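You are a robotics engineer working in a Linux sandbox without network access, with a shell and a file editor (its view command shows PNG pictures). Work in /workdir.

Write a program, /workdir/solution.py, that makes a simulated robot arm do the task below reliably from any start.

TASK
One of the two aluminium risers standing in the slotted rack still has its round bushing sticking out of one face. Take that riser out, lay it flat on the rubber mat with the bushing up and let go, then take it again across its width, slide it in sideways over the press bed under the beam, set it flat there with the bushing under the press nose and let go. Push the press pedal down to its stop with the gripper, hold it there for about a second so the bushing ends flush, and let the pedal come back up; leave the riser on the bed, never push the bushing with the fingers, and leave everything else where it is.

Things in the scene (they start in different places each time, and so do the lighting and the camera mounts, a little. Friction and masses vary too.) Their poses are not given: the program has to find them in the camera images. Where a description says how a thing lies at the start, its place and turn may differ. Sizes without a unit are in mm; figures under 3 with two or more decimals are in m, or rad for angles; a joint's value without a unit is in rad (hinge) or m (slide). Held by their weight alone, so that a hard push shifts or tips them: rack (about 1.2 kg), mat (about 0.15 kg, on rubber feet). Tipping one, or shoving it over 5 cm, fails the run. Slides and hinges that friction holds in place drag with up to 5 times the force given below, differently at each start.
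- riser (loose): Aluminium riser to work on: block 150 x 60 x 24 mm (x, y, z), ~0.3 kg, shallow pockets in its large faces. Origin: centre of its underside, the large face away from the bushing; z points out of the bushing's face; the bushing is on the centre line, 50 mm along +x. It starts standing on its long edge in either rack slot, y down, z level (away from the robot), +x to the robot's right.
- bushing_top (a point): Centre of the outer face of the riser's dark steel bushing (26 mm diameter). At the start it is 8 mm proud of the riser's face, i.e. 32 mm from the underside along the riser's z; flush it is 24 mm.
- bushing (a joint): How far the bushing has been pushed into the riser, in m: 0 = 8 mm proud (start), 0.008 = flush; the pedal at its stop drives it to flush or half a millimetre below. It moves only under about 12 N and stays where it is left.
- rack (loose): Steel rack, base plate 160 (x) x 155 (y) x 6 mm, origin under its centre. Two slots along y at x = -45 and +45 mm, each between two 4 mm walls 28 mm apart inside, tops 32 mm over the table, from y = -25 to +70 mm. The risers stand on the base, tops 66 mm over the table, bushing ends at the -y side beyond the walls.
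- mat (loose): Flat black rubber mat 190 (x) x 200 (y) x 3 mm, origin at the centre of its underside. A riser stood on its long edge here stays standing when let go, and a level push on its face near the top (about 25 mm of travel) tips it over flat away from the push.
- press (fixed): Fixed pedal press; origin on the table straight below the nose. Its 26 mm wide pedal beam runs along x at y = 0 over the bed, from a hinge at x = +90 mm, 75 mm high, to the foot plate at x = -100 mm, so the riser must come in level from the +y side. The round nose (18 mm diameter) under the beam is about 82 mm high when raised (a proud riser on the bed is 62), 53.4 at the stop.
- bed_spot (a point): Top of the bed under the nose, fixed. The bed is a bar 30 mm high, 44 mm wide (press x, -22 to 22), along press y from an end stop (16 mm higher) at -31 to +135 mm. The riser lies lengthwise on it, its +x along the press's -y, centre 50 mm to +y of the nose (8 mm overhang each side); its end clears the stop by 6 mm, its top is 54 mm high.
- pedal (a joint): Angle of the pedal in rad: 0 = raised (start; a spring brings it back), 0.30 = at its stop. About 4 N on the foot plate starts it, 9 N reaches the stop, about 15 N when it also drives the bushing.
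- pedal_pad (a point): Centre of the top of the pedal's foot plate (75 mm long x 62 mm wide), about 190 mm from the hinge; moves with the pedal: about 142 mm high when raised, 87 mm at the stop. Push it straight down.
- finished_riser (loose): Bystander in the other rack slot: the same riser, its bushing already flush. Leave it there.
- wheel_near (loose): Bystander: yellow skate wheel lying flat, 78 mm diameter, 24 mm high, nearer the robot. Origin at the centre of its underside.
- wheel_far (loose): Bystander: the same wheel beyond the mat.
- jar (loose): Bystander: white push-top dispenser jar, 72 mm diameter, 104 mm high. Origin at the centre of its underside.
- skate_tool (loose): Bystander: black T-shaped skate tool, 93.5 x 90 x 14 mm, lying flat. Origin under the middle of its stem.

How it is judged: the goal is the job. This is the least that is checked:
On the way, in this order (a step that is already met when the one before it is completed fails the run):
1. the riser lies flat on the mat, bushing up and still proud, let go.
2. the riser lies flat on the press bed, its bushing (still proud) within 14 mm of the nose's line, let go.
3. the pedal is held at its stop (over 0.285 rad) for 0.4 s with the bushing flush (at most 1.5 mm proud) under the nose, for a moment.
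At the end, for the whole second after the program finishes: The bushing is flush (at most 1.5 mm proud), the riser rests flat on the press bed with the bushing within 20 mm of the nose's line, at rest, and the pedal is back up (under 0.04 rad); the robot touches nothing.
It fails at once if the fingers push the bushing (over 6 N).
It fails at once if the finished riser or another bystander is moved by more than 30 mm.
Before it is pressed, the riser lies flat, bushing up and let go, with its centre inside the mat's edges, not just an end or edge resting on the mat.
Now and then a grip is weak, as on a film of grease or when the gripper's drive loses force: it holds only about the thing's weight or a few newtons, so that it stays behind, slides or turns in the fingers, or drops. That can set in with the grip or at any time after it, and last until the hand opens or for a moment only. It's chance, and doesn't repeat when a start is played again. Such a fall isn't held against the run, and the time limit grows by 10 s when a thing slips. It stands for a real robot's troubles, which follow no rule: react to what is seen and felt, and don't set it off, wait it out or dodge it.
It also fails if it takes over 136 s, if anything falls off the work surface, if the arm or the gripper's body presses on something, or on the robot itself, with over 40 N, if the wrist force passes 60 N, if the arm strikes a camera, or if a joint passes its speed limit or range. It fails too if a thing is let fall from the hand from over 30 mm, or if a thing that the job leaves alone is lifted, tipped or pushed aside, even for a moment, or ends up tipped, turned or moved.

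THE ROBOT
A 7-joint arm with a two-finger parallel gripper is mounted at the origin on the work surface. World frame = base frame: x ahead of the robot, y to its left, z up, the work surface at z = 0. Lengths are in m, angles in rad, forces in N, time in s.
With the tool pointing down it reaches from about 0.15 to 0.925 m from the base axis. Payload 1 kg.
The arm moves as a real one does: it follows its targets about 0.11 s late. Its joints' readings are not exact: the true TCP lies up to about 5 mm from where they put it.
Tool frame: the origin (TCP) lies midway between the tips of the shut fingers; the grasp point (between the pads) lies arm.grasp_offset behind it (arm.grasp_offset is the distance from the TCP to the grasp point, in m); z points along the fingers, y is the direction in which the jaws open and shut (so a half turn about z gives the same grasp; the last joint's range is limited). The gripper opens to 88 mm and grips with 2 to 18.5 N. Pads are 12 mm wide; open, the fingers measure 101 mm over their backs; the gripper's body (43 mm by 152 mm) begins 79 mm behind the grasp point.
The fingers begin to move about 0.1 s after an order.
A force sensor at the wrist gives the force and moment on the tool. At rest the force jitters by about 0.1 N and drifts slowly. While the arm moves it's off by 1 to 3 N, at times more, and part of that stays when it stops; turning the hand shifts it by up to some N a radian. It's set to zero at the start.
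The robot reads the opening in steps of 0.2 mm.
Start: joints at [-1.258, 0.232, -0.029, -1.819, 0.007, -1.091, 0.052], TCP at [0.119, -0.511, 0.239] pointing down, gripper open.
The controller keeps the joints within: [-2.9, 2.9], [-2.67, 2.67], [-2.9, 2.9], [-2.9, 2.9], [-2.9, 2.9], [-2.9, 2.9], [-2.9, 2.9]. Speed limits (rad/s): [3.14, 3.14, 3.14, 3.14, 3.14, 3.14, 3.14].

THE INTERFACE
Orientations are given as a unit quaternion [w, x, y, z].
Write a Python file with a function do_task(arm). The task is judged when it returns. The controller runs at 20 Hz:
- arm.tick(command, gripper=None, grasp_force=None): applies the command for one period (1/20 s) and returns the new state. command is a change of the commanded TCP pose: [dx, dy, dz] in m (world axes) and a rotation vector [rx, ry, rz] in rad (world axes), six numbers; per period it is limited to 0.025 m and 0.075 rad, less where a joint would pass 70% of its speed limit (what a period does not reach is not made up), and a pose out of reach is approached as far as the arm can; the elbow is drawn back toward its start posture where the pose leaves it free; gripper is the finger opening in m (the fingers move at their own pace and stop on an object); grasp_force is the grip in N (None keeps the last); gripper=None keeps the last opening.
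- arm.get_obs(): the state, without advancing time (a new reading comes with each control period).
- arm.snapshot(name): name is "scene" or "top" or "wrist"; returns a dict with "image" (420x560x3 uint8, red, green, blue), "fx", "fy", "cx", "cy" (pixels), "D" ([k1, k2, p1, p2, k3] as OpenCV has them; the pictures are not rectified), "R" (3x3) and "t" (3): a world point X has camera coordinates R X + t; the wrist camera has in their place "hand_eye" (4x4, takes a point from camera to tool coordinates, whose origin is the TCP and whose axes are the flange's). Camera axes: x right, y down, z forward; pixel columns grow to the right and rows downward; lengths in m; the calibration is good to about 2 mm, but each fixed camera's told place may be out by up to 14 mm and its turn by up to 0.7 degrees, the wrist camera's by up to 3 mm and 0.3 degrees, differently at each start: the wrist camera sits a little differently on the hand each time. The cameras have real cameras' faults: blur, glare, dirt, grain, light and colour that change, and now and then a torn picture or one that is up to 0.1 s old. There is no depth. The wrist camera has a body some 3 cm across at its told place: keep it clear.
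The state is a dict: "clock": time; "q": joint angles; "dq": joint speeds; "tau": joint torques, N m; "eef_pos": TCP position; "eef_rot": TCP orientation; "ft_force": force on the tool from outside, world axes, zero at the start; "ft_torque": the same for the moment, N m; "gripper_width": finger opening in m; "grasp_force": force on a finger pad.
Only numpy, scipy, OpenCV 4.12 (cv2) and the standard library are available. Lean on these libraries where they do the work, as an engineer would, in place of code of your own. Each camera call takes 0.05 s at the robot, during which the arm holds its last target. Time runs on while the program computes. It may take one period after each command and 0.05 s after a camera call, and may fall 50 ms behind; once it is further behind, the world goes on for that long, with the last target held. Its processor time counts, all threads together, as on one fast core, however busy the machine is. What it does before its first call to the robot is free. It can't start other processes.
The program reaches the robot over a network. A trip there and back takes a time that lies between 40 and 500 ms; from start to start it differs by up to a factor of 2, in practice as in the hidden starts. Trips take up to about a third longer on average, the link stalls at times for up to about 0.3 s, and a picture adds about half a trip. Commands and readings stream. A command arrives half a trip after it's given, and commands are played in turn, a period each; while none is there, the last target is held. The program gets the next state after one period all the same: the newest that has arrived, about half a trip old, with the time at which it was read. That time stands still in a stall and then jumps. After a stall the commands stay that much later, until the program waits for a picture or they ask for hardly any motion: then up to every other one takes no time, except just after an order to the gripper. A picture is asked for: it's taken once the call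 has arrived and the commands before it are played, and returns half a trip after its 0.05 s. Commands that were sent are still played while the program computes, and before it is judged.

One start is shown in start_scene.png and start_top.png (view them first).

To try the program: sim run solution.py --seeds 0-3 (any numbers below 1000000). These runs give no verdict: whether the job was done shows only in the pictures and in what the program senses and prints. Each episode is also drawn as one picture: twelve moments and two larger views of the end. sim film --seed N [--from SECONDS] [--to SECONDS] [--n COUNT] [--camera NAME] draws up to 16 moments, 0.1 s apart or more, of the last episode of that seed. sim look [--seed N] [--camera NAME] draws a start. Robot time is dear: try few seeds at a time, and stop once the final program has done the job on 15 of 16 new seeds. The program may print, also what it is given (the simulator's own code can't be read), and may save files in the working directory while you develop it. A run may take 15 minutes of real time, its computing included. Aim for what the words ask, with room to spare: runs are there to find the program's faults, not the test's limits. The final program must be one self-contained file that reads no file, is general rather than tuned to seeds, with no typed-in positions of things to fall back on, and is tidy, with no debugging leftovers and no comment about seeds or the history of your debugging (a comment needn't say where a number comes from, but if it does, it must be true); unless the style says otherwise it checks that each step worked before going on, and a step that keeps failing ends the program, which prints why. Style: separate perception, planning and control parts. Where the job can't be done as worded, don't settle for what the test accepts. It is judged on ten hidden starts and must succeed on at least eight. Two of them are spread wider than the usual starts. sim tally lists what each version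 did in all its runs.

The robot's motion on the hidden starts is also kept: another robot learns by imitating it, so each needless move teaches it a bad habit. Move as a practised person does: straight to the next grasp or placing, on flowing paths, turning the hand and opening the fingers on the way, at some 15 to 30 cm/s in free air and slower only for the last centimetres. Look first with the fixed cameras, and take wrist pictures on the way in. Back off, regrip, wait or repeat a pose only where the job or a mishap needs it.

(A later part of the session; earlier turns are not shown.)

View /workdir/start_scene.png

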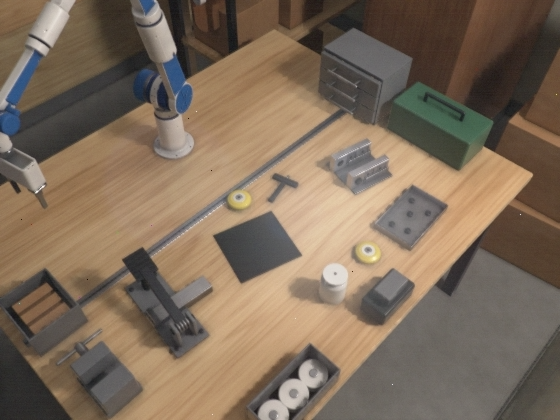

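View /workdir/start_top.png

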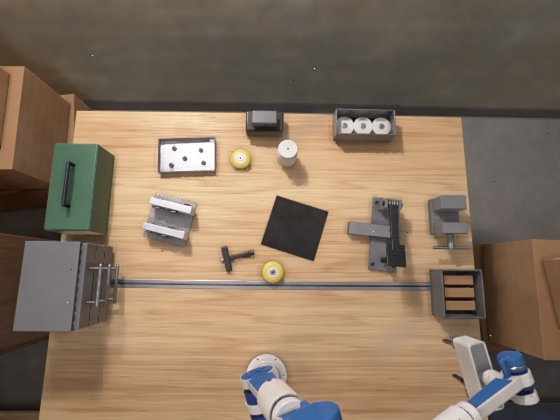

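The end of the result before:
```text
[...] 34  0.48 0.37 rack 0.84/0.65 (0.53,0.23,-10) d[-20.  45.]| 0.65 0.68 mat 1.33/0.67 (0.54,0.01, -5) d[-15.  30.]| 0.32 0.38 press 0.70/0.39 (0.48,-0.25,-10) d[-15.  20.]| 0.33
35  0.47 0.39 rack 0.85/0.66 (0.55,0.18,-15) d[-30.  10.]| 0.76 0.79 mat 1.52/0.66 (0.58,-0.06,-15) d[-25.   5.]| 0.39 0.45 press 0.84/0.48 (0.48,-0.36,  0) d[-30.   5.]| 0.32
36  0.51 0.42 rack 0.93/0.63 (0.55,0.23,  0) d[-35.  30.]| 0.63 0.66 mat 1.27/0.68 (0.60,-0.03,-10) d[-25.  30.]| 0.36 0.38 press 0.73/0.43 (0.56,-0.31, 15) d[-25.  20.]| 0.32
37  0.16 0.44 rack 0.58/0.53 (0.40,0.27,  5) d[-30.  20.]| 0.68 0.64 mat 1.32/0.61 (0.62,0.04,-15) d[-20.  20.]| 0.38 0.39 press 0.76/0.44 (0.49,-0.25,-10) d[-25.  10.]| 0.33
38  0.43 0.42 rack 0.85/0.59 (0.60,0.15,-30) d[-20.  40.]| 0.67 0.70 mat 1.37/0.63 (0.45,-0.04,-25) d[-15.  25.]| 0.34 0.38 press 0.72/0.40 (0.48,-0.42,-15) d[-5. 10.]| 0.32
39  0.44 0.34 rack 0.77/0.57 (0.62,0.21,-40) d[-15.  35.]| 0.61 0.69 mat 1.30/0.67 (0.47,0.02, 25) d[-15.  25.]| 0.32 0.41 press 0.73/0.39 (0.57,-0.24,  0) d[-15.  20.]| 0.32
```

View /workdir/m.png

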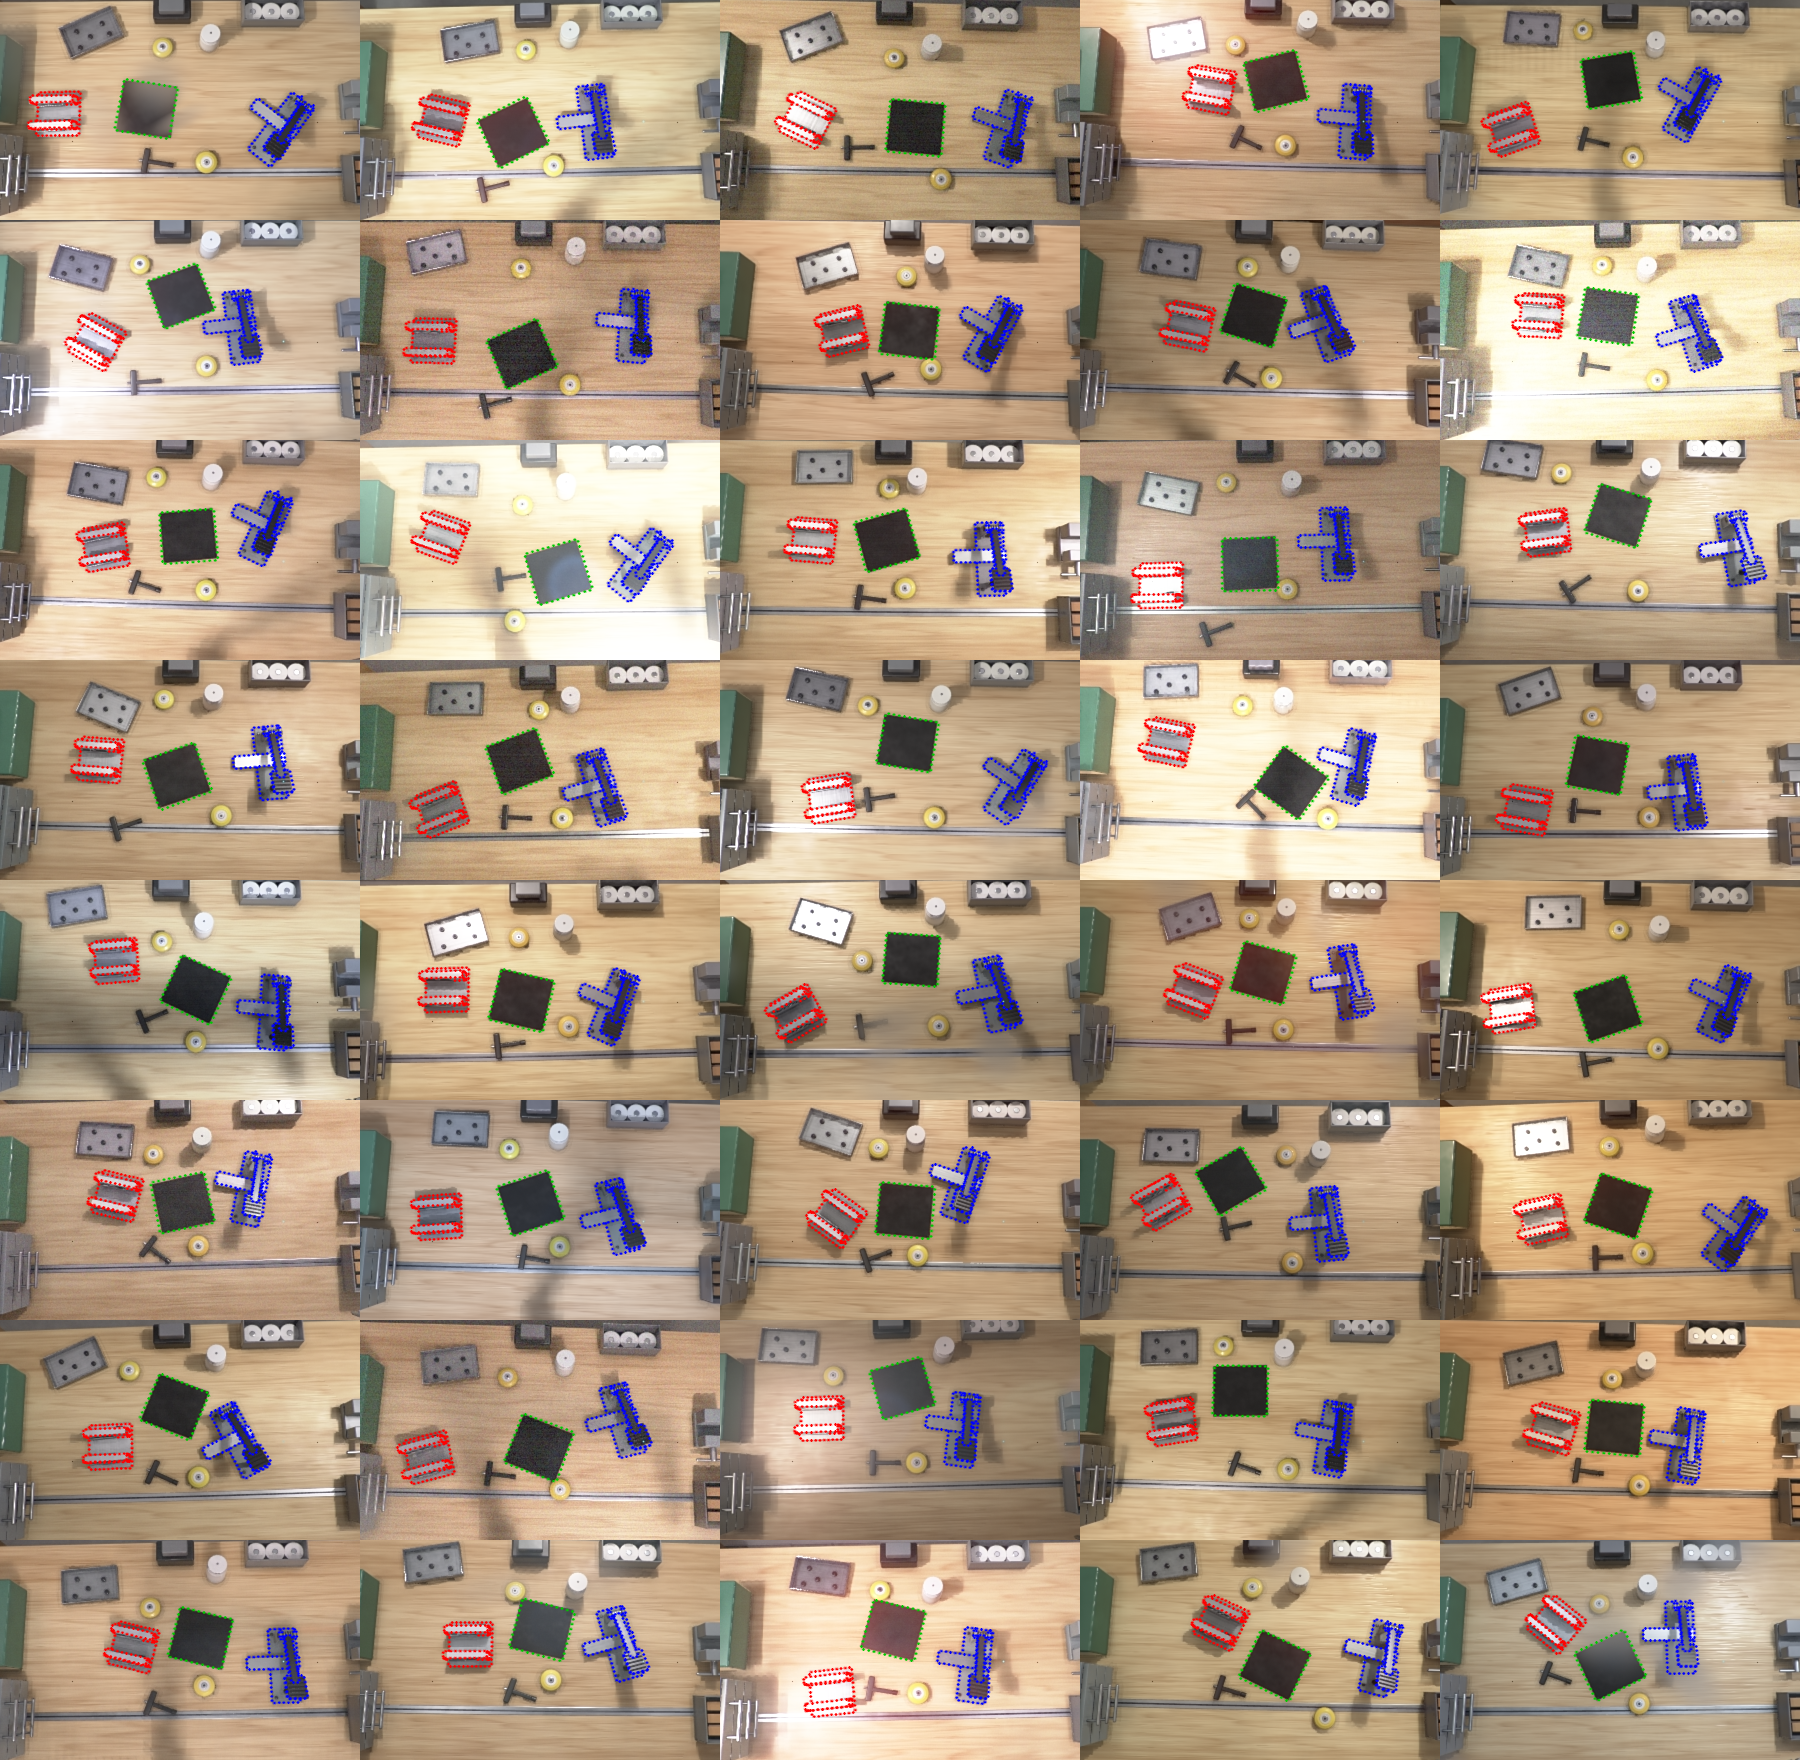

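```bash
cd /workdir; cat > dev/rest.py <<'E'


def best_cell(volume):
    return np.array(np.unravel_index(np.argmax(volume), volume.shape))


def survey(views):
    """Rough poses of the mat, the press and the rack from the fixed cameras, with their scores."""
    yaws = np.radians(np.arange(-60, 61, 5))
    searches = [TableSearch(view, *WORK_AREA, 5 * MM, 0.18, 0.16) for view in views]
    places = searches[0].place(np.moveaxis(np.indices(searches[0].size), 0, -1))
    free = np.ones(searches[0].size, bool)
    poses, scores, offsets = {}, {}, []
    for name, shape, room in (("mat", mat_shape(20), 0.16), ("press", press_shape(16), 0.19),
                              ("rack", rack_shape(16), 0.0)):
        # The cameras' calibrations disagree: the things found so far tell by how many cells.
        offset = np.round(np.mean(offsets, 0)).astype(int) if offsets else np.zeros(2, int)
        slack = 5 if offsets else 10
        volumes = [search.scores(shape, yaws) for search in searches]
        volumes[1] = np.roll(volumes[1], -offset, (1, 2))
        spread = [ndimage.maximum_filter(v, (3, 2 * slack + 1, 2 * slack + 1)) for v in volumes]
        cell = best_cell(np.maximum(volumes[0] + spread[1], volumes[1] + spread[0]) * free)
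        low, high = np.maximum(cell - (1, slack, slack), 0), cell + (2, slack + 1, slack + 1)
        windows = [v[low[0]:high[0], low[1]:high[1], low[2]:high[2]] for v in volumes]
        cells = np.array([low + best_cell(window) for window in windows])
        peaks = np.array([window.max() for window in windows])
        mean = np.average(cells, 0, peaks ** 4 + 1e-9)
        poses[name] = frame((*searches[0].place(mean[1:] + offset / 2), 0), np.interp(mean[0], range(len(yaws)), yaws))
        if not offsets:
            poses[name][:2, 3] = searches[0].place(cells[:, 1:].mean(0))
        scores[name] = peaks.sum()
        offsets.append(offset + cells[1, 1:] - cells[0, 1:])
        free &= np.linalg.norm(places - poses[name][:2, 3], axis=-1) > room
    return poses, scores


def level_frame(pose):
    """The frame on the table under a pose, turned like its x axis."""
    return frame((*pose[:2, 3], 0), heading(pose[:3, 0]))


def fit_near(view, shapes, guess, distance, turn, freedom):
    """Finds a thing within a distance and a turn of a guess; returns its pose and its match."""
    base = level_frame(guess)
    rest = invert(base) @ guess
    coarse, fine = shapes
    extent = apply(rest, coarse.points)
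    search = TableSearch(view, base[:2, 3] - distance, base[:2, 3] + distance, 2 * MM,
                         np.linalg.norm(extent[:, :2], axis=1).max(), min(extent[:, 2].max(), 0.75 * view.eye[2]))
    yaws = heading(base[:3, 0]) + np.linspace(-turn, turn, 2 * int(np.ceil(turn / 0.025)) + 1)
    volume = search.scores(coarse, yaws, rest)
    fits = []
    for _ in range(3):
        cell = best_cell(volume)
        fits.append(refine(view, fine, frame((*search.place(cell[1:]), 0), yaws[cell[0]]) @ rest, freedom))
        volume[tuple(slice(max(c - 2, 0), c + 3) for c in cell)] = 0
    return max(fits, key=lambda fit: fit[1])


def bushing_contrast(view, riser):
    """How much darker than its surroundings the picture is where only a proud bushing would be."""
    angles = np.linspace(0, 2 * np.pi, 48, endpoint=False)
    ring = np.c_[np.cos(angles), np.sin(angles), np.zeros(48)]
    inner, outer = (BUSHING + (ring * radius + (0, 0, height)) * MM for radius, height in ((10, 6), (15.5, 10)))
    eye = apply(invert(riser), view.eye)
    brightness = [view.sample(view.project(apply(riser, points))[None])[0, :, 0] for points in (inner, outer)]
    ray = inner - eye
    on_face = inner + ray * ((BUSHING[2] - inner[:, 2]) / (ray[:, 2] + 1e-9))[:, None]
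    telling = np.linalg.norm(on_face - BUSHING, axis=1) > 14.5 * MM
    telling &= ~RISER[0].hides(eye, inner) & view.sees(apply(riser, inner)) & view.sees(apply(riser, outer))
    return float(np.percentile((brightness[1] - brightness[0])[telling], 60)) if telling.sum() > 3 else 0.0


def find_racked_risers(view, rack):
    """The risers in the two slots as (bushing contrast, match, pose), the proud one first."""
    risers = []
    view.blockers.append((RACK_WALLS, rack))
    for slot in (-SLOT, SLOT):
        seats = [rack @ frame((slot, along * MM, 6 * MM)) @ STANDING for along in range(-5, 16, 4)]
        freedom = [2 * MM, 3 * MM, 0.5 * MM, 0.003, 0.003, 0.015]
        pose, match = max((refine(view, FLUSH_RISER, seat, freedom, rack @ frame((slot, 0, 0)), (4, 3, 2, 2))
                           for seat in seats), key=lambda fit: fit[1])
        risers.append((bushing_contrast(view, pose), match, pose))
    view.blockers.pop()
    return sorted(risers, key=lambda riser: -riser[0])


def find_held_riser(view, expected, hand):
    """The riser in the fingers, which may have slid along the pads or turned between them."""
    pivot = hand @ frame((0, 0, -10 * MM))
    freedom = [5 * MM, 2 * MM, 4 * MM, 0.01, 0.06, 0.01]
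    best = refine(view, RISER[1], expected, freedom, pivot, (8, 6, 4, 3, 2, 2))
    if best[1] < CLEAR_MATCH:
        for turn in np.radians([-32, -24, -16, -8, 0, 8, 16, 24, 32]):
            for slide in ((0, 0, 0), (0, 0, 7), (-8, 0, 3), (8, 0, 3)):
                guess = nudge(expected, np.r_[np.array(slide) * MM, 0, turn, 0], pivot)
                best = max(best, refine(view, RISER[0], guess, freedom, pivot, (8, 5, 3, 2)), key=lambda fit: fit[1])
        best = refine(view, RISER[1], best[0], freedom, pivot)
    return best


# ======================================================================================
# Planning: hand poses, and paths as lists of legs
# ======================================================================================

FAST, BRISK, SLOW, CREEP = 0.28, 0.16, 0.06, 0.012
OPEN, RACK_OPENING, TIPPING_OPENING = 0.088, 0.048, 0.070
CARRY_HEIGHT = 0.048

Leg = namedtuple("Leg", "pose speed opening", defaults=(FAST, None))


def hand_down(position, yaw, lean=0.0):
    """A hand that points down, its camera on the yaw side; a positive lean is toward the camera."""
    return frame(position, yaw, np.radians(lean), np.pi)


def raised(pose, height):
    return frame((0, 0, height)) @ pose


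def backed_off(hand, distance):
    return hand @ frame((0, 0, -distance))


# Hand poses in the riser's frame. On the edge grip the hand leans so that its camera stays over
# the rack; on the flat grip it leans the other way, which keeps its body clear of the foot plate.
EDGE_GRIP = invert(STANDING) @ hand_down((0, 0, 0.037), np.pi / 2, -12)
FLAT_GRIP = hand_down((0.003, 0, 0.006), np.pi, 15)


def rack_viewpoint(rack):
    """The camera just beyond the far riser's face, so that neither bushing is hidden."""
    return rack @ hand_down((0.052, -0.045, 0.125), np.pi / 2, -12)


def path_across(start, goal):
    """From the start posture to a goal, high enough on the way to pass over the press."""
    middle = blend(start, goal, 0.55)
    middle[2, 3] = max(middle[2, 3], 0.21)
    return [Leg(middle, opening=RACK_OPENING), Leg(goal)]


def path_to_edge_grip(riser):
    hand = riser @ EDGE_GRIP
    return [Leg(raised(hand, 0.055), opening=RACK_OPENING), Leg(raised(hand, 0.012), BRISK), Leg(hand, SLOW)]


def path_to_flat_grip(riser):
    hand = riser @ FLAT_GRIP
    return [Leg(backed_off(hand, 0.042), BRISK, OPEN), Leg(backed_off(hand, 0.012), BRISK), Leg(hand, SLOW)]


def stand_on_mat(mat, press):
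    """Where to stand the riser so that it falls on the mat's middle, in line with the bed."""
    return frame((*mat[:2, 3], MAT_TOP), heading(press[:3, 0])) @ frame((0.035, 0, 0))


def path_to_tip(stand):
    """Open, and push the bushing's face near its top with the inside of the finger there."""
    hand = stand @ STANDING @ EDGE_GRIP
    gap = (TIPPING_OPENING - THICKNESS) / 2
    push = [frame(stand[:3, :3] @ (-travel, 0, 0.014)) @ hand for travel in (gap - 0.008, gap + 0.030)]
    return [Leg(push[0], SLOW), Leg(push[1], 0.08)]


def after_tipping(stand):
    return stand @ frame((-(THICKNESS + WIDTH) / 2, 0, 0), -np.pi / 2)


def flat_viewpoint(riser):
    return backed_off(riser @ FLAT_GRIP, 0.07)


def on_bed(press, back=0.0, up=0.0):
    """The riser's seat on the bed, or a pose back from it and above it."""
    return press @ frame((0, 0.051 + back, BED_TOP + up), -np.pi / 2)


def on_pedal(press, angle, above=0.0):
    """The shut fingers' tips on the foot plate when the pedal is at an angle."""
    point = apply(press @ pedal_frame(angle), (-PEDAL_ARM, 0, 0.012))
    return hand_down(point + (0, 0, above), heading(press[:3, 1]))


# ======================================================================================
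# Control
# ======================================================================================

PERIOD = 0.05
TURN_SPEED = 1.0
GRIP_FORCE = 18.5
SMOOTHING = np.hanning(11)[1:-1] / np.hanning(11).sum()


class Mishap(Exception):
    """A step went wrong in a way that a fresh look and another try may mend."""


class Failure(Exception):
    """The job cannot go on."""


def coordinates(hand):
    """Position, yaw, pitch and roll of a hand, the yaw on the turn that the last joint can reach."""
    yaw, pitch, roll = Rotation.from_matrix(hand[:3, :3]).as_euler("ZYX")
    middle = heading(hand[:2, 3]) + 0.35
    return np.r_[hand[:3, 3], middle + wrap(yaw - middle), pitch, roll % (2 * np.pi)]


def blend(start, goal, share):
    mixed = (1 - share) * coordinates(start) + share * coordinates(goal)
    return frame(mixed[:3], *mixed[3:])


class Robot:
    """Plays smooth paths on the arm and reads its sensors."""

    def __init__(self, arm):
        self.arm = arm
        self.state = arm.get_obs()
        self.target = self.hand

    @property
    def hand(self):
        """The hand's pose as last read."""
        pose = frame(self.state["eef_pos"])
        pose[:3, :3] = Rotation.from_quat(np.roll(self.state["eef_rot"], -1)).as_matrix()
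        return pose

    @property
    def force(self):
        return np.array(self.state["ft_force"])

    @property
    def opening(self):
        return self.state["gripper_width"]

    def tick(self, pose=None, opening=None):
        pose = self.target if pose is None else pose
        turn = Rotation.from_matrix(pose[:3, :3] @ self.target[:3, :3].T).as_rotvec()
        self.state = self.arm.tick(np.r_[pose[:3, 3] - self.target[:3, 3], turn], opening, GRIP_FORCE)
        self.target = pose

    def wait(self, seconds, until=None):
        """Holds the target; returns early, with True, once until() holds."""
        for _ in range(round(seconds / PERIOD)):
            self.tick()
            if until and until():
                return True
        return False

    def follow(self, legs, until=None):
        """Runs through the legs without stopping, the corners rounded; stops early once until() holds.

        A leg's opening is ordered as the leg begins. Returns whether it stopped early.
        """
        knots, times, orders = [coordinates(self.target)], [0.0], {}
        for leg in legs:
            if leg.opening is not None:
                orders[int(times[-1] / PERIOD) + (len(SMOOTHING) // 2 if times[-1] else 0)] = leg.opening
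            knots.append(coordinates(leg.pose))
            change = knots[-1] - knots[-2]
            times.append(times[-1] + max(np.linalg.norm(change[:3]) / leg.speed,
                                         np.linalg.norm(change[3:]) / TURN_SPEED, 1e-3))
        clock = PERIOD * np.arange(2 - len(SMOOTHING), np.ceil(times[-1] / PERIOD) + len(SMOOTHING))
        path = np.array([np.convolve(np.interp(clock, times, values), SMOOTHING, "valid")
                         for values in np.transpose(knots)]).T
        for index, point in enumerate(path):
            self.tick(frame(point[:3], *point[3:]), orders.get(index))
            if until and until():
                self._brake(point, point - path[max(index - 1, 0)])
                return True
        return False

    def _brake(self, point, velocity):
        if np.linalg.norm(velocity[:3]) > SLOW * PERIOD:
            for share in (0.6, 0.3, 0.1):
                point = point + share * velocity
                self.tick(frame(point[:3], *point[3:]))

    def move(self, legs, held=None, limit=14.0):
        """Follows a path that should be free, with a thing of a width in the fingers or none."""
        start = self.force

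        def dropped():
            return held is not None and self.opening < held - 0.008

        if self.follow(legs, lambda: dropped() or np.linalg.norm(self.force - start) > limit):
            raise Mishap("the riser slipped from the fingers" if dropped() else "the hand met something on its way")

    def grip(self, width):
        """Shuts the fingers and checks that they stop on a thing of this width."""
        self.tick(opening=0.0)
        self.wait(2.0, lambda: self.state["grasp_force"] > 0.5 * GRIP_FORCE or self.opening < width - 0.008)
        if abs(self.opening - width) > 0.007:
            raise Mishap(f"the fingers stopped at {self.opening / MM:.0f} mm, not at {width / MM:.0f} mm")

    def fixed_view(self, name):
        shot = self.arm.snapshot(name)
        to_camera = frame(shot["t"])
        to_camera[:3, :3] = shot["R"]
        return View(shot, invert(to_camera))

    def wrist_view(self):
        """A wrist picture, taken once the arm has caught up with its target."""
        self.wait(0.2)
        shot = self.arm.snapshot("wrist")
        self.tick()
        self.target = self.hand
        return View(shot, self.hand @ shot["hand_eye"], [(finger_shape(self.opening), self.hand)])
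E
cat > dev/consts.py <<'E'


def finger_shape(opening):
    shape = Shape(10)
    half = opening / MM / 2
    for side in (-1, 1):
        shape.box((-8, 8), sorted((side * (half - 2), side * (half + 9))), (-45, 2), edges="none")
        shape.box((-13, 13), sorted((side * (half - 2), side * (half + 18))), (-95, -35), edges="none")
    return shape


def pedal_frame(angle):
    return frame((0.090, 0, 0.075), pitch=PEDAL_STOP - angle)


WIDTH, THICKNESS = 0.060, 0.024
BUSHING = np.array([0.050, 0, THICKNESS])
SLOT, MAT_TOP, BED_TOP = 0.045, 0.003, 0.030
PEDAL_STOP, PEDAL_ARM = 0.30, 0.195
WORK_AREA = (0.25, -0.60), (0.80, 0.60)
CLEAR_MATCH = 0.35
RISER = riser_shape(10, proud=8), riser_shape(4, proud=8)
FLUSH_RISER = riser_shape(5)
RACK = rack_shape(10), rack_shape(5)
RACK_WALLS = rack_shape(10, False)
PRESS = press_shape(10), press_shape(5)
MAT = mat_shape(12), mat_shape(6)
E
cat > dev/task1.py <<'E'


def do_task(arm):
    np.set_printoptions(precision=4, suppress=True, linewidth=200)
    r = Robot(arm)
    def say(*a): print(round(r.state['clock'], 2), *a)
    def pp(p): return np.r_[p[:3, 3], Rotation.from_matrix(p[:3, :3]).as_euler('ZYX')]
    L, sc = survey([r.fixed_view(n) for n in ('top', 'scene')]); say({k: pp(v) for k, v in L.items()}, sc)
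    r.move(path_across(r.target, rack_viewpoint(L['rack'])))
    v = r.wrist_view()
    rack, q = fit_near(v, RACK, L['rack'], .04, .15, [.005, .005, .004, .004, .004, .04]); say('rack', pp(rack), q)
    rs = find_racked_risers(v, rack); say([(a, b, pp(invert(rack) @ c)) for a, b, c in rs])
    riser = rs[0][2]; riser[2, 3] = .036
    off = rack[:2, 3] - L['rack'][:2, 3]
    for k in ('mat', 'press'): L[k][:2, 3] += off
    r.move(path_to_edge_grip(riser)); say('grip'); r.grip(THICKNESS); say(r.opening)
    stand = stand_on_mat(L['mat'], L['press']); h = stand @ STANDING @ EDGE_GRIP
    r.move([Leg(raised(r.target, .012), SLOW), Leg(raised(r.target, .050), BRISK), Leg(raised(h, .05)), Leg(raised(h, .008), BRISK)], THICKNESS)
    r.wait(.5); f = r.force[2]
    r.follow([Leg(raised(h, -.008), .008)], lambda: r.force[2] - f > 6); r.wait(.6); say('down', r.target[2, 3] - h[2, 3], r.hand[2, 3] - h[2, 3], r.force[2] - f)
    stand = raised(stand, r.hand[2, 3] - h[2, 3])
    r.tick(opening=TIPPING_OPENING); r.wait(.3)
    exp = after_tipping(stand); exp[2, 3] = MAT_TOP
    r.move(path_to_tip(stand) + [Leg(flat_viewpoint(exp), BRISK, OPEN)])
    v = r.wrist_view()
    riser, q = fit_near(v, RISER, exp, .035, .25, [.005, .005, .004, .004, .004, .04]); say('flat', pp(riser), pp(exp), q, bushing_contrast(v, riser))
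    mat, q = fit_near(v, MAT, L['mat'], .035, .15, [.005, .005, .004, .004, .004, .04]); say('mat', pp(mat), q)
    riser = raised(level_frame(riser), MAT_TOP)
    r.move(path_to_flat_grip(riser)); r.grip(WIDTH); say(r.opening)
    pre = on_bed(L['press'], .06, .014) @ FLAT_GRIP
    r.move([Leg(raised(r.target, .01), SLOW), Leg(raised(r.target, .045), BRISK), Leg(pre)], WIDTH)
    v = r.wrist_view(); hand = r.hand
    held, q = find_held_riser(v, hand @ invert(FLAT_GRIP), hand); say('held', pp(FLAT_GRIP @ invert(hand) @ held), q)
    v.blockers.append((RISER[0], held))
    press, q = fit_near(v, PRESS, L['press'], .035, .15, [.005, .005, .004, .004, .004, .04]); say('press', pp(press), q)
    seat = on_bed(raised(level_frame(press), press[2, 3])) @ invert(held) @ hand
    r.move([Leg(raised(seat, .008), .1)], WIDTH)
    r.wait(.5); f = r.force[2]
    r.follow([Leg(raised(seat, -.008), .008)], lambda: r.force[2] - f > 6); r.wait(.6); say('down', r.target[2, 3] - seat[2, 3], r.hand[2, 3] - seat[2, 3], r.force[2] - f)
    r.tick(opening=OPEN); r.wait(.3)
    r.move([Leg(backed_off(r.target, .08), BRISK)])
    v = r.wrist_view(); v.blockers.append((PRESS[0], press))
    riser, q = fit_near(v, RISER, on_bed(press), .02, .1, [.005, .005, .004, .004, .004, .04]); v.blockers[-1] = (RISER[0], riser)
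    p2, q2 = refine(v, PRESS[1], press, [.005, .005, .004, .004, .004, .04]); say('seated', apply(invert(p2) @ riser, BUSHING), q, pp(p2), q2)
    press = level_frame(p2)
    top = on_pedal(press, 0, .035); via = r.target.copy(); via[2, 3] = top[2, 3]
    r.move([Leg(blend(via, top, .15), opening=0), Leg(top), Leg(on_pedal(press, 0, .008), BRISK)]); r.wait(.4); f = r.force[2]
    r.follow([Leg(on_pedal(press, a), .04) for a in (0, .08, .16)] + [Leg(on_pedal(press, .36), .01)], lambda: r.force[2] - f > 33)
    r.wait(1); say('pedal', r.target[2, 3], r.hand[2, 3], r.force[2] - f, on_pedal(press, .3)[2, 3])
    r.follow([Leg(on_pedal(press, a), .1) for a in (.2, .1, 0)] + [Leg(on_pedal(press, 0, .04), BRISK)])
    r.move([Leg(raised(flat_viewpoint(on_bed(press)), .07))]); r.wrist_view()
E
cat > dev/rec.py <<'E'


_inner = do_task
def do_task(arm):
    import pickle, time, traceback, zlib
    class Rec:
        grasp_offset = arm.grasp_offset
        log = []; shots = []
        def get_obs(s): return arm.get_obs()
        def tick(s, c, g=None, f=None):
            o = arm.tick(c, g, f); s.log.append((np.array(c), g, o))
            if s.shots and 'obs' not in s.shots[-1]: s.shots[-1]['obs'] = o
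            return o
        def snapshot(s, n):
            d = arm.snapshot(n); s.shots.append({**d, 'name': n, 'i': len(s.log)}); return d
    r = Rec()
    try: _inner(r)
    except Exception: print(traceback.format_exc())
    n = '/workdir/data/run_%d.pkl' % (time.time_ns() // 10**6 % 10**8); pickle.dump((r.log, r.shots), open(n, 'wb')); print(n)
E
(echo "from collections import namedtuple"; cat dev/vision.py; tail -n +2 dev/models.py; cat dev/consts.py dev/rest.py dev/task1.py dev/rec.py) > dev/v1.py; sim run dev/v1.py --seeds 1
```

```text
seed 1: ran (14.64 s, 0.58 s of it while the program computed)
  peaks (forces smoothed over 0.04 s; joint_speed as a share of its limit): {'wrist_N': 25.04, 'joint_speed': 0.32}
  printed:
    0.0 {'mat': array([0.45  , 0.11  , 0.    , 0.4363, 0.    , 0.    ]), 'press': array([ 0.49  , -0.19  ,  0.    ,  0.0873,  0.    ,  0.    ]), 'rack': array([ 0.4972,  0.365 ,  0.    , -0.2618,  0.    ,  0.    ])} {'mat': np.float32(1.3374896), 'press': np.float32(0.78779864), 'rack': np.float32(0.8057261)}
    5.83 rack [ 0.4932  0.3541 -0.002  -0.2482  0.0011  0.0003] 0.38871604777095264
    5.83 [(0.16088370978832245, 0.35741046813224964, array([-0.0575,  0.005 ,  0.0359, -1.5666,  0.0002, -1.5705])), (0.0704120621085167, 0.4148052218524622, array([ 0.0331,  0.0086,  0.036 , -1.5701, -0.0001, -1.5708]))]
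    7.12 grip
    7.7 0.02394
    12.57 down -0.00360000000000002 -6.02964944862866e-05 25.890111687811036
    Traceback (most recent call last):
      File "/workdir/dev/v1.py", line 730, in do_task
        try: _inner(r)
             ~~~~~~^^^
      File "/workdir/dev/v1.py", line 686, in do_task
        r.move(path_to_tip(stand) + [Leg(flat_viewpoint(exp), BRISK, OPEN)])
        ~~~~~~^^^^^^^^^^^^^^^^^^^^^^^^^^^^^^^^^^^^^^^^^^^^^^^^^^^^^^^^^^^^^^
      File "/workdir/dev/v1.py", line 641, in move
        raise Mishap("the riser slipped from the fingers" if dropped() else "the hand met something on its way")
    program.Mishap: the hand met something on its way
    
    /workdir/data/run_22135548.pkl
seed 1 drawn, picture: /workdir/pics/film_3_1.png
1 run
```

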